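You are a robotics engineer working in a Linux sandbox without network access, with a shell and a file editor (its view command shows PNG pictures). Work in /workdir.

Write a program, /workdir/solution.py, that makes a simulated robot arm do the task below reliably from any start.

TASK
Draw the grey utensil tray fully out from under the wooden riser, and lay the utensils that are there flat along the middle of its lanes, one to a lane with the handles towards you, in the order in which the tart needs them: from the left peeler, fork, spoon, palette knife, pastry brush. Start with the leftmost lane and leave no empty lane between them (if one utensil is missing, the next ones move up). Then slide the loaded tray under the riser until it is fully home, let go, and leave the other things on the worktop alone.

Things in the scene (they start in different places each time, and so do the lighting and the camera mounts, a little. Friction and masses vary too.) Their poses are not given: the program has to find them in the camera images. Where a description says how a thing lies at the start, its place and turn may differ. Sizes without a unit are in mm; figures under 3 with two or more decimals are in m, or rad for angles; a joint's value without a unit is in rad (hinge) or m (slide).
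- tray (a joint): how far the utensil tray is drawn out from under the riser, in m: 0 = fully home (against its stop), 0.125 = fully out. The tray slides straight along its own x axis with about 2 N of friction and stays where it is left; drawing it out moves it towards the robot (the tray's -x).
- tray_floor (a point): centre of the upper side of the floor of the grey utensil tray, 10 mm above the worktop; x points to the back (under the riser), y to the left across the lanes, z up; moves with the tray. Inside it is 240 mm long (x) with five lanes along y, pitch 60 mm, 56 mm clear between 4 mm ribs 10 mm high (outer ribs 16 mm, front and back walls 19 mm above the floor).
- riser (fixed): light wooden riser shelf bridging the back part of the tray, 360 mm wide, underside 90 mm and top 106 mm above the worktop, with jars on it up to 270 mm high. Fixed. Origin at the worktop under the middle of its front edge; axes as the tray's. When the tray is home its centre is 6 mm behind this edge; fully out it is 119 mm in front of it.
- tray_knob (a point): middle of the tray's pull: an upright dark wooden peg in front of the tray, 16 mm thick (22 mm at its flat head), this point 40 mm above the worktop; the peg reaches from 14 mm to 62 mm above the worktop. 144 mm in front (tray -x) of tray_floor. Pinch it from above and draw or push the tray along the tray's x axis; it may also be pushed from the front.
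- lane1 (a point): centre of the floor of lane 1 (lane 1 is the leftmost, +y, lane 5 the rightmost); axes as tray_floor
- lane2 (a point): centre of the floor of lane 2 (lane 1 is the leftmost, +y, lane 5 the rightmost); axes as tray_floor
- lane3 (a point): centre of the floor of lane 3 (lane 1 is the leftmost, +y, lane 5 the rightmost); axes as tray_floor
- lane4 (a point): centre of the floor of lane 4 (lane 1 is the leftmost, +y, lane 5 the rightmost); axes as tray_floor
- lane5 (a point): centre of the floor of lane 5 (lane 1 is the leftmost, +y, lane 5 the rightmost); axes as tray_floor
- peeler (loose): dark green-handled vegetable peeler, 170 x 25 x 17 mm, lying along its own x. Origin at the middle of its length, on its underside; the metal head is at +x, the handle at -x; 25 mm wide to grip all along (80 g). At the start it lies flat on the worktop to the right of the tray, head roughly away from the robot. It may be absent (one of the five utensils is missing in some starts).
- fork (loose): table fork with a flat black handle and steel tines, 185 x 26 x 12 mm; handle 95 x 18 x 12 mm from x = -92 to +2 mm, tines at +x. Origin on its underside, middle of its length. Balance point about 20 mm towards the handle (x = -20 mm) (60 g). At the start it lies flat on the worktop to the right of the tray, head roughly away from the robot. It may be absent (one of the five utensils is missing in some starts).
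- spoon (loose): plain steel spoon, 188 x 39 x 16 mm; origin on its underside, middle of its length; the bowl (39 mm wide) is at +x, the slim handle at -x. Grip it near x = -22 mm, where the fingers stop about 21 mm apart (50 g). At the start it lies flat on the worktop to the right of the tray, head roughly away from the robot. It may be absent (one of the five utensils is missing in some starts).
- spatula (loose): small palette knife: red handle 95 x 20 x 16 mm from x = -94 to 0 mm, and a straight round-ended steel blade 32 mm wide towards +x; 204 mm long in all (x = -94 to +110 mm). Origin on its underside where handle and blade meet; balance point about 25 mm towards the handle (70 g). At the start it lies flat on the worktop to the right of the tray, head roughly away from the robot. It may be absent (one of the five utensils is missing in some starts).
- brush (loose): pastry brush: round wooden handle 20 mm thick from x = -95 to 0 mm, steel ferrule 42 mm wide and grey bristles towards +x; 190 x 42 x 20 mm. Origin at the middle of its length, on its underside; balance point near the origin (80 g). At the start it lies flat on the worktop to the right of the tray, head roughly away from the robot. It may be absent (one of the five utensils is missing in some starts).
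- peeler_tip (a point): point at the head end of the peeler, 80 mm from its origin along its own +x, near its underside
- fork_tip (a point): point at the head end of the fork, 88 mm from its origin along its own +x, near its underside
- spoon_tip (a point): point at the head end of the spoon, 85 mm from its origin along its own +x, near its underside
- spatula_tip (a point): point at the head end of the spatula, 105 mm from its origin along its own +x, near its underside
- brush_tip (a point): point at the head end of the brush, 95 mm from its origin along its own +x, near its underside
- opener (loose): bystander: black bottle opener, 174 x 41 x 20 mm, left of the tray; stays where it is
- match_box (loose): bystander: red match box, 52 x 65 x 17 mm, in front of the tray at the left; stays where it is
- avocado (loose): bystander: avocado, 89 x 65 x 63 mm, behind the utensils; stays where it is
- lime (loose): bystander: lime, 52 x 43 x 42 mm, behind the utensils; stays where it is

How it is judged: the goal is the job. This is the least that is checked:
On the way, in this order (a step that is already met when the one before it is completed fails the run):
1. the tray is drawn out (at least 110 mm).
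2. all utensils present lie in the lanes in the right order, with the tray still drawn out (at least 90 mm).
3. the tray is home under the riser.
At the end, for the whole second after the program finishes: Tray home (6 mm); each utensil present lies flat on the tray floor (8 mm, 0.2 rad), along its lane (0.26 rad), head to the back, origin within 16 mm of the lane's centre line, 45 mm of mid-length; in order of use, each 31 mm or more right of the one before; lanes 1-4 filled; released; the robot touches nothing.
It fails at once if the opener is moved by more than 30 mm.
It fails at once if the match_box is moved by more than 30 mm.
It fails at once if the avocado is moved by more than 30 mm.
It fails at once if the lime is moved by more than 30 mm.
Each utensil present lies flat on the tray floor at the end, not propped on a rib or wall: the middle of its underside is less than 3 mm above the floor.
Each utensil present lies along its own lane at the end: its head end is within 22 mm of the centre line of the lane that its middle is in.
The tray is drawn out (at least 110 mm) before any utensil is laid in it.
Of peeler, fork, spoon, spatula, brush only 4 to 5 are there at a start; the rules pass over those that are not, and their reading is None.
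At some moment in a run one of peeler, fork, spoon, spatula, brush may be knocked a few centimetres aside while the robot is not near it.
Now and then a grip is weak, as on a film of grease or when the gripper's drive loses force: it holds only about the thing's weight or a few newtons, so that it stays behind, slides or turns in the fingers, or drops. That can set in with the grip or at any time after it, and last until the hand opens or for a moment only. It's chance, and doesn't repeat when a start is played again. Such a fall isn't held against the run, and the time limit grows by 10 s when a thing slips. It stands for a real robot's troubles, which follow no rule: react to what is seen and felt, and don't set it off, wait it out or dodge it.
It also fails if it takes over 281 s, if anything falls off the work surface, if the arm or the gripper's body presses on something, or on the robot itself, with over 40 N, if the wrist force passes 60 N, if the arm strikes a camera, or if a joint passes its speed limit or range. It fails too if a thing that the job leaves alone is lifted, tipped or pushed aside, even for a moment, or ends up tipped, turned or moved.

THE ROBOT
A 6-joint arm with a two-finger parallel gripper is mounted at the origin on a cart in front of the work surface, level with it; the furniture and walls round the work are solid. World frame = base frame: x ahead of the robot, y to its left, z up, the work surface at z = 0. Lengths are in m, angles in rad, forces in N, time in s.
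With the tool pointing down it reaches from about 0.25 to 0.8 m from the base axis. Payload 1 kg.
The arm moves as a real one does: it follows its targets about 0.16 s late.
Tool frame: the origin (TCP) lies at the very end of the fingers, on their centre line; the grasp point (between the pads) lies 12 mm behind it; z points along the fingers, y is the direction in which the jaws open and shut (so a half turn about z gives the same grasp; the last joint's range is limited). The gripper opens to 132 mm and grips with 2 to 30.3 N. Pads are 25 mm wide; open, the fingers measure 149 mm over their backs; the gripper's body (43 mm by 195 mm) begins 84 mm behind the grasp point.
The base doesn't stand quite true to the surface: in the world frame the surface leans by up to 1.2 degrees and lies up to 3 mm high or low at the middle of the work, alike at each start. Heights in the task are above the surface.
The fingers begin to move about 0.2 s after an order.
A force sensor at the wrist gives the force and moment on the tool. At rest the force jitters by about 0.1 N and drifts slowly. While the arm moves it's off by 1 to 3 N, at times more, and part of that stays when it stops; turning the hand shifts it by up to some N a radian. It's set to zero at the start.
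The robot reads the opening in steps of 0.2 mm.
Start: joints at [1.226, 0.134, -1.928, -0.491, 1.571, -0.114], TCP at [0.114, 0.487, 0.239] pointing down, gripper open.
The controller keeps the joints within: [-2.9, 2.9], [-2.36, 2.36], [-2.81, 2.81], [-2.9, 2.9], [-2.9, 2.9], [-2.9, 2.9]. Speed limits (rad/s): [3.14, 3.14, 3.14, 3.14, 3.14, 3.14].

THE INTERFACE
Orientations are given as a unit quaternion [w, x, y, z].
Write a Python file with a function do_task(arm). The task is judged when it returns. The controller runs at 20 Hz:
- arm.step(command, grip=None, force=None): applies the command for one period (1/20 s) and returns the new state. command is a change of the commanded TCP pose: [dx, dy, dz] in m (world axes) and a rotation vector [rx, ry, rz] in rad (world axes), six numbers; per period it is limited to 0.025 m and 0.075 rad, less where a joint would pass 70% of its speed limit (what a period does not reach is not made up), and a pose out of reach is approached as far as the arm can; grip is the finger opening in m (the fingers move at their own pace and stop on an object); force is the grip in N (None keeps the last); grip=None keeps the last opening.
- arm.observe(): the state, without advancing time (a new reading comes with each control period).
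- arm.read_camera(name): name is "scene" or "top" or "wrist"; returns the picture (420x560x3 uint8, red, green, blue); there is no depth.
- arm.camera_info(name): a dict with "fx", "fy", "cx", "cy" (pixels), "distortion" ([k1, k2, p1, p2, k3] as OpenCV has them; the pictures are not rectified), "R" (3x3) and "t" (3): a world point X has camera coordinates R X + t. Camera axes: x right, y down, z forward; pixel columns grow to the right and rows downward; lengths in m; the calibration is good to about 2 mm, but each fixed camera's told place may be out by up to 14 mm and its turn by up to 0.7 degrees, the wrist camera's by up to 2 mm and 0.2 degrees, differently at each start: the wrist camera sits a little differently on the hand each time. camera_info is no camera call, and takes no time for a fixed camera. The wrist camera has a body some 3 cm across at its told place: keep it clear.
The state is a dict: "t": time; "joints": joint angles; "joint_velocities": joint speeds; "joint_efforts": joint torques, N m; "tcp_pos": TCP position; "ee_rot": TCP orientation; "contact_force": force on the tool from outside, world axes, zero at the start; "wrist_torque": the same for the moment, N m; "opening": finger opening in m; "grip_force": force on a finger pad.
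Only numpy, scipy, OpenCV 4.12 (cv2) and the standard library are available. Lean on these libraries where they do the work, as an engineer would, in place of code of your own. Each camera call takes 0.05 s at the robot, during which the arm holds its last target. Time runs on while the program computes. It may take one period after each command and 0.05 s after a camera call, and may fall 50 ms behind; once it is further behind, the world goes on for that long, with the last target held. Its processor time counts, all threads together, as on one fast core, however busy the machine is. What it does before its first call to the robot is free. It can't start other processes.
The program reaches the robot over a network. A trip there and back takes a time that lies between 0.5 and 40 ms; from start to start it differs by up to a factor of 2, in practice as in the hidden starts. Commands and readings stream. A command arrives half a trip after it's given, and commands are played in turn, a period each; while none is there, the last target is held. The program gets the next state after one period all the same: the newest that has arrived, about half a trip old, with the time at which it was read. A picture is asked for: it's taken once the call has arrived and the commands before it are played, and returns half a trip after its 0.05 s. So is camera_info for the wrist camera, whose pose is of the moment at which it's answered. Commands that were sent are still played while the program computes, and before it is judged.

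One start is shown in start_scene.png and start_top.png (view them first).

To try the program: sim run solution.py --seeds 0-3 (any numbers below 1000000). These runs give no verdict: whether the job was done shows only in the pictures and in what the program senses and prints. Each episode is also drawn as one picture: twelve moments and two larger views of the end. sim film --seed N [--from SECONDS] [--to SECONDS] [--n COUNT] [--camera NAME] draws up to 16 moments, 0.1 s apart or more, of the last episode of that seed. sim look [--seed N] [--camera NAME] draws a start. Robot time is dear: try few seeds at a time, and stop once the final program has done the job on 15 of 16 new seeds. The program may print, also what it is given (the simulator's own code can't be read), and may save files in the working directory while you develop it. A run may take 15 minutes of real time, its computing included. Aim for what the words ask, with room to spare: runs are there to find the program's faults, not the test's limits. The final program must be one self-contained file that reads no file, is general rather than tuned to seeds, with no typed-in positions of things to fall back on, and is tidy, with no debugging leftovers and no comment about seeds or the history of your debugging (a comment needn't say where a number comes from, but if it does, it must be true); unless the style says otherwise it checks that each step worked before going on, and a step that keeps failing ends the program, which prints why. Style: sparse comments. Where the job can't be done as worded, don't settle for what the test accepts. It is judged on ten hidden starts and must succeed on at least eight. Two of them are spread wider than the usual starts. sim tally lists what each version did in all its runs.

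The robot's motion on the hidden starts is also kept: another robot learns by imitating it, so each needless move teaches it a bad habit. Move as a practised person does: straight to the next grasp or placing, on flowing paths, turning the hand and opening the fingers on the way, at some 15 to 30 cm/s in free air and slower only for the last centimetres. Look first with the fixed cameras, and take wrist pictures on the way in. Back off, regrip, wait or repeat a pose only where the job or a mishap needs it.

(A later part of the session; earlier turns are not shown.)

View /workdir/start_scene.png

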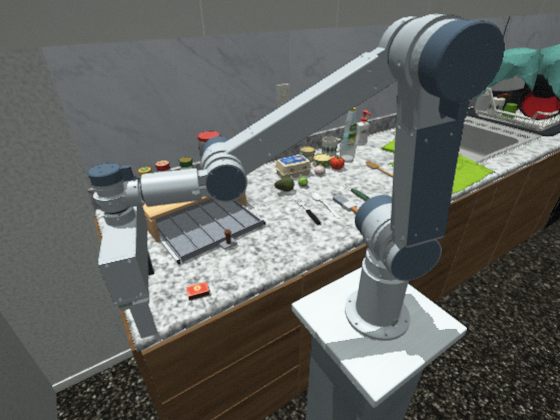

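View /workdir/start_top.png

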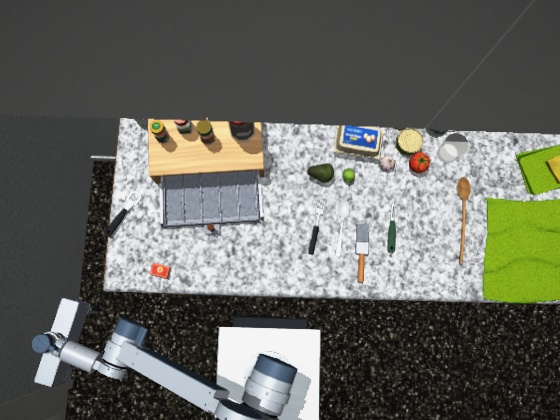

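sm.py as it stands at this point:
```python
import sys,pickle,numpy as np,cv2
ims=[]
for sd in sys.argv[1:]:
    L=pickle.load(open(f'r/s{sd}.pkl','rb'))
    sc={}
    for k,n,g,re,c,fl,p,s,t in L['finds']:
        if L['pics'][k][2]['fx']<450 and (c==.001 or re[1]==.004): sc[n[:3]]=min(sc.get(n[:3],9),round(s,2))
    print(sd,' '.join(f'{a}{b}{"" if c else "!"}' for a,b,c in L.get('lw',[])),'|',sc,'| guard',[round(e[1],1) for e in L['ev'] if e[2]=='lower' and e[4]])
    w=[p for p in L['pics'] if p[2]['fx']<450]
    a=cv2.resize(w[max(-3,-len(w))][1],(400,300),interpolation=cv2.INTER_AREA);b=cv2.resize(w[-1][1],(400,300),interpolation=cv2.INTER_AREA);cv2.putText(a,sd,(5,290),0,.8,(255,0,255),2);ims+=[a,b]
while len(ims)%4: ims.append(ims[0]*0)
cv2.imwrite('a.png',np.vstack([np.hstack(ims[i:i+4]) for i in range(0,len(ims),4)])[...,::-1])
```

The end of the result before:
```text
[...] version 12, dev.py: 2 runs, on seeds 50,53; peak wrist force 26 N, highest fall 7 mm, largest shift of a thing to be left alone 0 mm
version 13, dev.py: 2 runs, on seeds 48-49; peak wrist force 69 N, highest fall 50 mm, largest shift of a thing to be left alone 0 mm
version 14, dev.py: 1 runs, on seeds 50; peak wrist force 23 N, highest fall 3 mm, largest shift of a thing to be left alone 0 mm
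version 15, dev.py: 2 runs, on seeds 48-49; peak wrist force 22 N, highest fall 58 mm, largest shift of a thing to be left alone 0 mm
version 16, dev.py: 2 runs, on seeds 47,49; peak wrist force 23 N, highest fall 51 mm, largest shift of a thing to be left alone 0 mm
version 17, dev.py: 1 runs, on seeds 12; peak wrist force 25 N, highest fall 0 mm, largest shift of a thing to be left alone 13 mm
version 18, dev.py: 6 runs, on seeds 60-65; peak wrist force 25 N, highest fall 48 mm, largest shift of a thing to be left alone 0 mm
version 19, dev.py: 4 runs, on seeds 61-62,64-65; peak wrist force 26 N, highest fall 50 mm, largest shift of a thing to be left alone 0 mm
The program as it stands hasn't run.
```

```bash
cd /workdir && sim tally; sim tally --help 2>&1 | head -20; ls -lt pics | head -20; python3 sm.py 12; cat mkdev.py
```

```bash
cd /workdir && sim film --seed 12 --n 16 --camera top; ls pics | grep _12
```

```text
versions 1-7: 93 runs
version 8, dev.py: 8 runs, on seeds 30-37; peak wrist force 26 N, highest fall 0 mm, largest shift of a thing to be left alone 0 mm
version 9, dev.py: 2 runs, on seeds 31-32; peak wrist force 28 N, highest fall 0 mm, largest shift of a thing to be left alone 0 mm
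version 10, dev.py: 4 runs, on seeds 40-43; peak wrist force 27 N, highest fall 57 mm, largest shift of a thing to be left alone 0 mm
version 11, dev.py: 6 runs, on seeds 44-49; peak wrist force 31 N, highest fall 50 mm, largest shift of a thing to be left alone 0 mm
version 12, dev.py: 2 runs, on seeds 50,53; peak wrist force 26 N, highest fall 7 mm, largest shift of a thing to be left alone 0 mm
version 13, dev.py: 2 runs, on seeds 48-49; peak wrist force 69 N, highest fall 50 mm, largest shift of a thing to be left alone 0 mm
version 14, dev.py: 1 runs, on seeds 50; peak wrist force 23 N, highest fall 3 mm, largest shift of a thing to be left alone 0 mm
version 15, dev.py: 2 runs, on seeds 48-49; peak wrist force 22 N, highest fall 58 mm, largest shift of a thing to be left alone 0 mm
version 16, dev.py: 2 runs, on seeds 47,49; peak wrist force 23 N, highest fall 51 mm, largest shift of a thing to be left alone 0 mm
version 17, dev.py: 1 runs, on seeds 12; peak wrist force 25 N, highest fall 0 mm, largest shift of a thing to be left alone 13 mm
version 18, dev.py: 6 runs, on seeds 60-65; peak wrist force 25 N, highest fall 48 mm, largest shift of a thing to be left alone 0 mm
version 19, dev.py: 4 runs, on seeds 61-62,64-65; peak wrist force 26 N, highest fall 50 mm, largest shift of a thing to be left alone 0 mm
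The program as it stands hasn't run.
usage: sim tally [-h] [program]

positional arguments:
  program

options:
  -h, --help  show this help message and exit
total 60576
-rw-r--r-- 1 agent agent 1074031 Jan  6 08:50 film_133_65.png
-rw-r--r-- 1 agent agent 1173184 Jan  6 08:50 film_133_64.png
-rw-r--r-- 1 agent agent 1193850 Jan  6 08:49 film_131_62.png
-rw-r--r-- 1 agent agent 1191553 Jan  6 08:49 film_131_61.png
-rw-r--r-- 1 agent agent 1067268 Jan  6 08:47 film_129_65.png
-rw-r--r-- 1 agent agent 1106213 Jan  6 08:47 film_129_64.png
-rw-r--r-- 1 agent agent 1133439 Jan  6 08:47 film_129_63.png
-rw-r--r-- 1 agent agent 1126748 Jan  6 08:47 film_129_62.png
-rw-r--r-- 1 agent agent 1123605 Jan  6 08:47 film_129_61.png
-rw-r--r-- 1 agent agent 1182272 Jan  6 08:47 film_129_60.png
-rw-r--r-- 1 agent agent 1142943 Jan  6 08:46 film_123_12.png
-rw-r--r-- 1 agent agent 1214055 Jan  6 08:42 film_122_47.png
-rw-r--r-- 1 agent agent 1188597 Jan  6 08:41 film_121_49.png
-rw-r--r-- 1 agent agent 1188392 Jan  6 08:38 film_120_49.png
-rw-r--r-- 1 agent agent 1128029 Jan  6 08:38 film_120_48.png
-rw-r--r-- 1 agent agent 1081768 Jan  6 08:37 film_118_50.png
-rw-r--r-- 1 agent agent 1166992 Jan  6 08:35 part_0_48.png
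-rw-r--r-- 1 agent agent 1184330 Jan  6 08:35 film_117_49.png
-rw-r--r-- 1 agent agent 1128029 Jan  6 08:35 film_117_48.png
12 pee[0, 0, 8] pal[-2, 0, 8] pee[-1, 0, -2] for[-1, 0, -1] spo[1, 0, 1] pal[-4, 0, -2] pas[-2, 0, -2] | {'pee': 1.6, 'pal': 1.63, 'kno': 1.51, 'wal': 0.87, 'for': 1.52, 'spo': 1.43, 'pas': 1.58} | guard [7.6]
import sys
s=open('solution.py').read()
s+='''

# ---------------- dev harness
import pickle, time as _time
_do=do_task
LOG={'steps':[],'pics':[],'finds':[],'ev':[]}
_now=[0.0]
_find=View.find; _match=View.match
def _name(sh):
    for u in ORDER:
        if u.shape is sh: return u.name
        if u.edgewise is sh: return 'E'+u.name
    return {id(KNOB):'knob',id(RISER):'riser',id(FRONT_WALL):'wall'}.get(id(sh),'?')
def match(self,shape,guess,reach,grid,floor=0.0):
    t=_time.process_time();r=_match(self,shape,guess,reach,grid,floor)
    if not hasattr(self,'k'):
        self.k=len(LOG['pics']);LOG['pics'].append((_now[0],self.image,self.lens,self.rotation,self.position,self.usable))
    LOG['finds'].append((self.k,_name(shape),guess,reach,grid.cell,floor,r[0],r[1],_time.process_time()-t));return r
View.match=match
def _trace(cls,n):
    f=getattr(cls,n)
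    def g(self,*a,**k):
        t=_now[0];r=f(self,*a,**k);LOG['ev'].append((t,_now[0],n,[getattr(x,'name',x) for x in a if not callable(x) and not isinstance(x,View)],r if not isinstance(r,(View,Stroke)) else None));return r
    setattr(cls,n,g)
for n in 'survey draw_clear lay_over set_down sight_in_hand sight pick carry let_go search run_to_stop slide_tray plan_grip free_spot'.split(): _trace(Job,n)
for n in 'close lower'.split(): _trace(Hand,n)
_lw=Job.lies_well
def lw(self,item,target):
    r=_lw(self,item,target);e=relative(self.poses[item],target)
    if abs(e[1])<.04: LOG.setdefault('lw',[]).append((item.name[:3],np.round(e*1e3).astype(int).tolist(),bool(r)))
    return r
Job.lies_well=lw
_step=Hand.step
def step(self):
    _step(self);_now[0]=self.state['t'];LOG['steps'].append((self.target,self.pose,self.state,self.order))
Hand.step=step
INJECT
def do_task(arm):
    try: _do(arm)
    finally:
        info=arm.camera_info('top');LOG['end']=(arm.read_camera('top'),info)
        key='%05d'%(abs(info['t'][1])*1e7%1e5);print('key',key)
        pickle.dump(LOG,open(f'/workdir/r/{key}.pkl','wb'))
'''.replace('INJECT',open(sys.argv[1]).read() if len(sys.argv)>1 else '')
open('dev.py','w').write(s)
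```

```text
picture: /workdir/pics/part_1_12.png
film_120_48.png
film_120_49.png
film_121_49.png
film_122_47.png
film_123_12.png
film_129_60.png
film_129_61.png
film_129_62.png
film_129_63.png
film_129_64.png
film_129_65.png
film_42_12.png
part_1_12.png
```

View /workdir/pics/part_1_12.png

```bash
cd /workdir && python3 an.py 12 e; cat an.py
```

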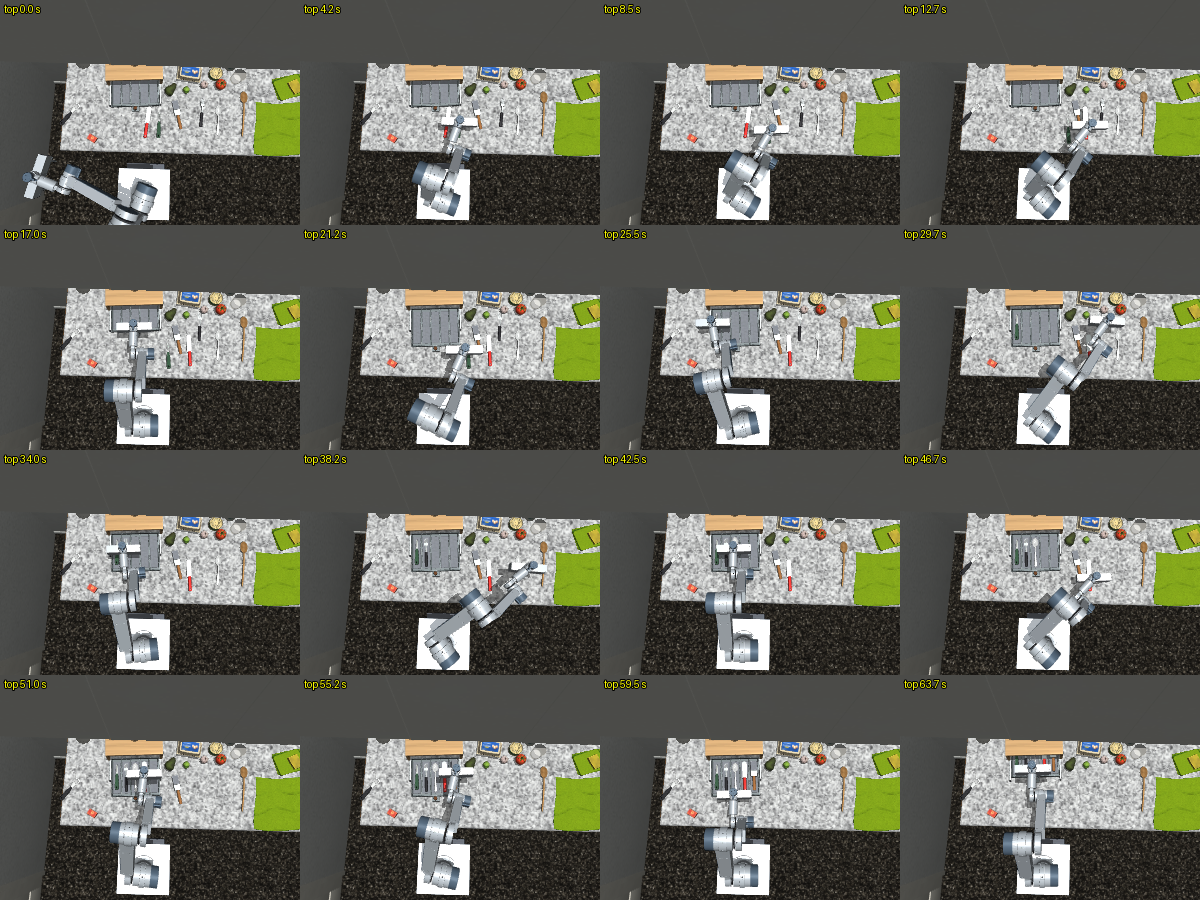

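```text
0.00-0.00 survey -> None
0.00-3.80 sight peeler -> False
3.80-3.80 free_spot peeler -> [ 0.39   -0.145   0.0483]
3.80-4.97 lower 7.0 -> False
3.80-5.38 pick peeler False 0 -> (-0.015, False)
4.97-5.38 close -> 0.024823
5.38-6.62 carry peeler -0.015 [ 0.39   -0.145   0.0483] -> False
6.12-6.62 lower 7.0 5.627178683699296 -> False
6.62-6.62 sight_in_hand peeler -0.015 -> (-0.015, 0.0, 0.0)
6.62-7.61 lower 7.0 -> True
6.62-7.61 set_down peeler -0.015 [ 0.39   -0.145   0.0483] False -> None
7.61-7.90 let_go 0.034823 peeler -> None
8.50-9.78 sight palette knife -> False
9.78-9.78 free_spot palette knife -> [ 0.42   -0.28    0.0483]
9.78-10.68 lower 7.0 -> False
9.78-11.07 pick palette knife False 0 -> (-0.025, False)
10.68-11.07 close -> 0.020003
11.07-12.93 carry palette knife -0.025 [ 0.42   -0.28    0.0483] -> False
12.43-12.93 lower 7.0 11.5067611690974 -> False
12.93-12.93 sight_in_hand palette knife -0.025 -> (-0.025, 0.0, 0.0)
12.93-13.90 lower 7.0 -> False
12.93-13.90 set_down palette knife -0.025 [ 0.42   -0.28    0.0483] False -> None
13.90-14.18 let_go 0.030003000000000002 palette knife -> None
16.76-17.53 lower 7.0 -> False
16.76-20.06 slide_tray 0.125 -> None
17.53-17.98 close -> 0.020485
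17.98-19.28 run_to_stop 0.125 [-0.6121  0.3395 -0.1867] -> True
19.28-19.56 let_go 0.042 -> None
20.06-21.54 sight peeler -> False
21.54-22.37 lower 7.0 -> False
21.54-22.77 pick peeler False 0 -> (-0.015, False)
22.37-22.77 close -> 0.024823
22.77-24.97 carry peeler -0.015 [0.5639 0.1906 0.0543] -> False
24.52-24.97 lower 7.0 22.832727843459587 -> False
24.97-24.97 sight_in_hand peeler -0.015 -> (-0.015, 0.0, 0.0)
24.97-25.94 lower 7.0 -> False
24.97-25.94 set_down peeler -0.015 [0.5639 0.1906 0.0543] False -> None
25.94-26.21 let_go 0.034823 peeler -> None
26.81-29.44 sight fork -> False
29.44-30.27 lower 7.0 -> False
29.44-30.67 pick fork False 0 -> (-0.02, False)
30.27-30.67 close -> 0.017834
30.67-33.22 carry fork -0.02 [0.5671 0.1307 0.0543] -> False
32.77-33.22 lower 7.0 30.685784789806743 -> False
33.22-33.22 sight_in_hand fork -0.02 -> (-0.02, 0.0, 0.0)
33.22-34.19 lower 7.0 -> False
33.22-34.19 set_down fork -0.02 [0.5671 0.1307 0.0543] False -> None
34.19-34.48 let_go 0.027833999999999998 fork -> None
35.08-37.95 sight spoon -> False
37.95-38.77 lower 7.0 -> False
37.95-39.17 pick spoon False 0 -> (-0.022, False)
38.77-39.17 close -> 0.026992000000000002
39.17-41.92 carry spoon -0.022 [0.5714 0.0708 0.0543] -> False
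41.48-41.92 lower 7.0 39.07034145558566 -> False
41.92-41.92 sight_in_hand spoon -0.022 -> (-0.022, 0.0, 0.0)
41.92-42.91 lower 7.0 -> False
41.92-42.91 set_down spoon -0.022 [0.5714 0.0708 0.0543] False -> None
42.91-43.18 let_go 0.036992000000000004 spoon -> None
43.78-45.86 sight palette knife -> False
45.86-46.69 lower 7.0 -> False
45.86-47.09 pick palette knife False 0 -> (-0.025, False)
46.69-47.09 close -> 0.020003
47.09-49.09 carry palette knife -0.025 [0.5661 0.0104 0.0543] -> False
48.64-49.09 lower 7.0 45.891282764391846 -> False
49.09-49.09 sight_in_hand palette knife -0.025 -> (-0.025, 0.0, 0.0)
49.09-50.07 lower 7.0 -> False
49.09-50.07 set_down palette knife -0.025 [0.5661 0.0104 0.0543] False -> None
50.07-50.34 let_go 0.030003000000000002 palette knife -> None
50.94-52.48 sight pastry brush -> False
52.48-53.30 lower 7.0 -> False
52.48-53.70 pick pastry brush False 0 -> (-0.019, False)
53.30-53.70 close -> 0.018798
53.70-55.20 carry pastry brush -0.019 [ 0.5769 -0.0491  0.0543] -> False
54.70-55.20 lower 7.0 51.67917945631002 -> False
55.20-55.20 sight_in_hand pastry brush -0.019 -> (-0.019, 0.0, 0.0)
55.20-56.17 lower 7.0 -> False
55.20-56.17 set_down pastry brush -0.019 [ 0.5769 -0.0491  0.0543] False -> None
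56.17-56.48 let_go 0.028797999999999997 pastry brush -> None
58.36-59.13 lower 7.0 -> False
58.36-62.28 slide_tray 0.0 -> None
59.13-59.58 close -> 0.020485
59.58-60.98 run_to_stop 0.0 [-0.0591  0.4644  0.3757] -> True
60.98-61.28 let_go 0.042 -> None
import sys,pickle,numpy as np,cv2
import solution as S
np.set_printoptions(precision=4,suppress=True,linewidth=170)
L=pickle.load(open(f'r/s{sys.argv[1]}.pkl','rb'))
SH={u.name:u.shape for u in S.ORDER}|{'E'+u.name:u.edgewise for u in S.ORDER}|{'knob':S.KNOB,'riser':S.RISER,'wall':S.FRONT_WALL}
mode=sys.argv[2]
if 'e' in mode:
    for e in sorted(L['ev'],key=lambda e:e[0]):
        if e[2]!='plan_grip': print('%.2f-%.2f'%e[:2],e[2],*e[3],'->',e[4])
if 'f' in mode:
    for i,(k,n,g,re,c,fl,p,s,t) in enumerate(L['finds']):
        top=L['pics'][k][2]['fx']>450
        if top and 'F' not in mode: continue
        print(k,'%.2f'%L['pics'][k][0],'top' if top else 'wr',n,c,'%.2f'%s,p,np.round(S.relative(p,g)*1e3,1),'%dms'%(t*1e3))
if 'p' in mode:
    ims=[];a,b=(float(x) for x in sys.argv[3:5]) if len(sys.argv)>3 else (0,1e3)
    for k,(t,img,lens,R,P,us) in enumerate(L['pics']):
        if lens['fx']>450 and 'P' not in mode or not a<=t<=b: continue
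        v=S.View(img,lens,R,P,None);o=img.copy();cv2.drawContours(o,cv2.findContours(255-us,0,1)[0],-1,(255,255,0))
        last={}
        for f in L['finds']:
            if f[0]==k and f[4]<=.002 and f[7]>last.get(f[1],[0]*8)[7]: last[f[1]]=f
        for n,f in last.items():
            q=S.lifted(S.to_world(f[6],SH[n].outline),f[5]+SH[n].height)
            cv2.polylines(o,[np.round(np.c_[v.project(*q.T)]*8).astype(np.int32)],True,(0,255,255),1,cv2.LINE_AA,3)
        cv2.putText(o,'%d t%.1f '%(k,t)+' '.join('%s %.2f'%(n[:3],f[7]) for n,f in last.items()),(5,412),0,.5,(255,0,255),2)
        ims.append(cv2.resize(o,None,fx=.85,fy=.85,interpolation=cv2.INTER_AREA))
    ims.append(cv2.resize(L['end'][0][110:290,120:360],ims[0].shape[1::-1],interpolation=cv2.INTER_CUBIC))
    while len(ims)%4: ims.append(ims[0]*0)
    cv2.imwrite('a.png',np.vstack([np.hstack(ims[i:i+4]) for i in range(0,len(ims),4)])[...,::-1])
if 's' in mode:
    a,b=(float(x) for x in sys.argv[3:5])
    for tg,po,s,g in L['steps']:
        if a<=s['t']<=b: print('%.2f'%s['t'],np.round(tg*1e3,1),np.round(po*1e3,1),np.round(s['contact_force'],1),np.round(s['wrist_torque'],3),'%.1f'%(s['opening']*1e3),g,round(s['grip_force'],1))
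```

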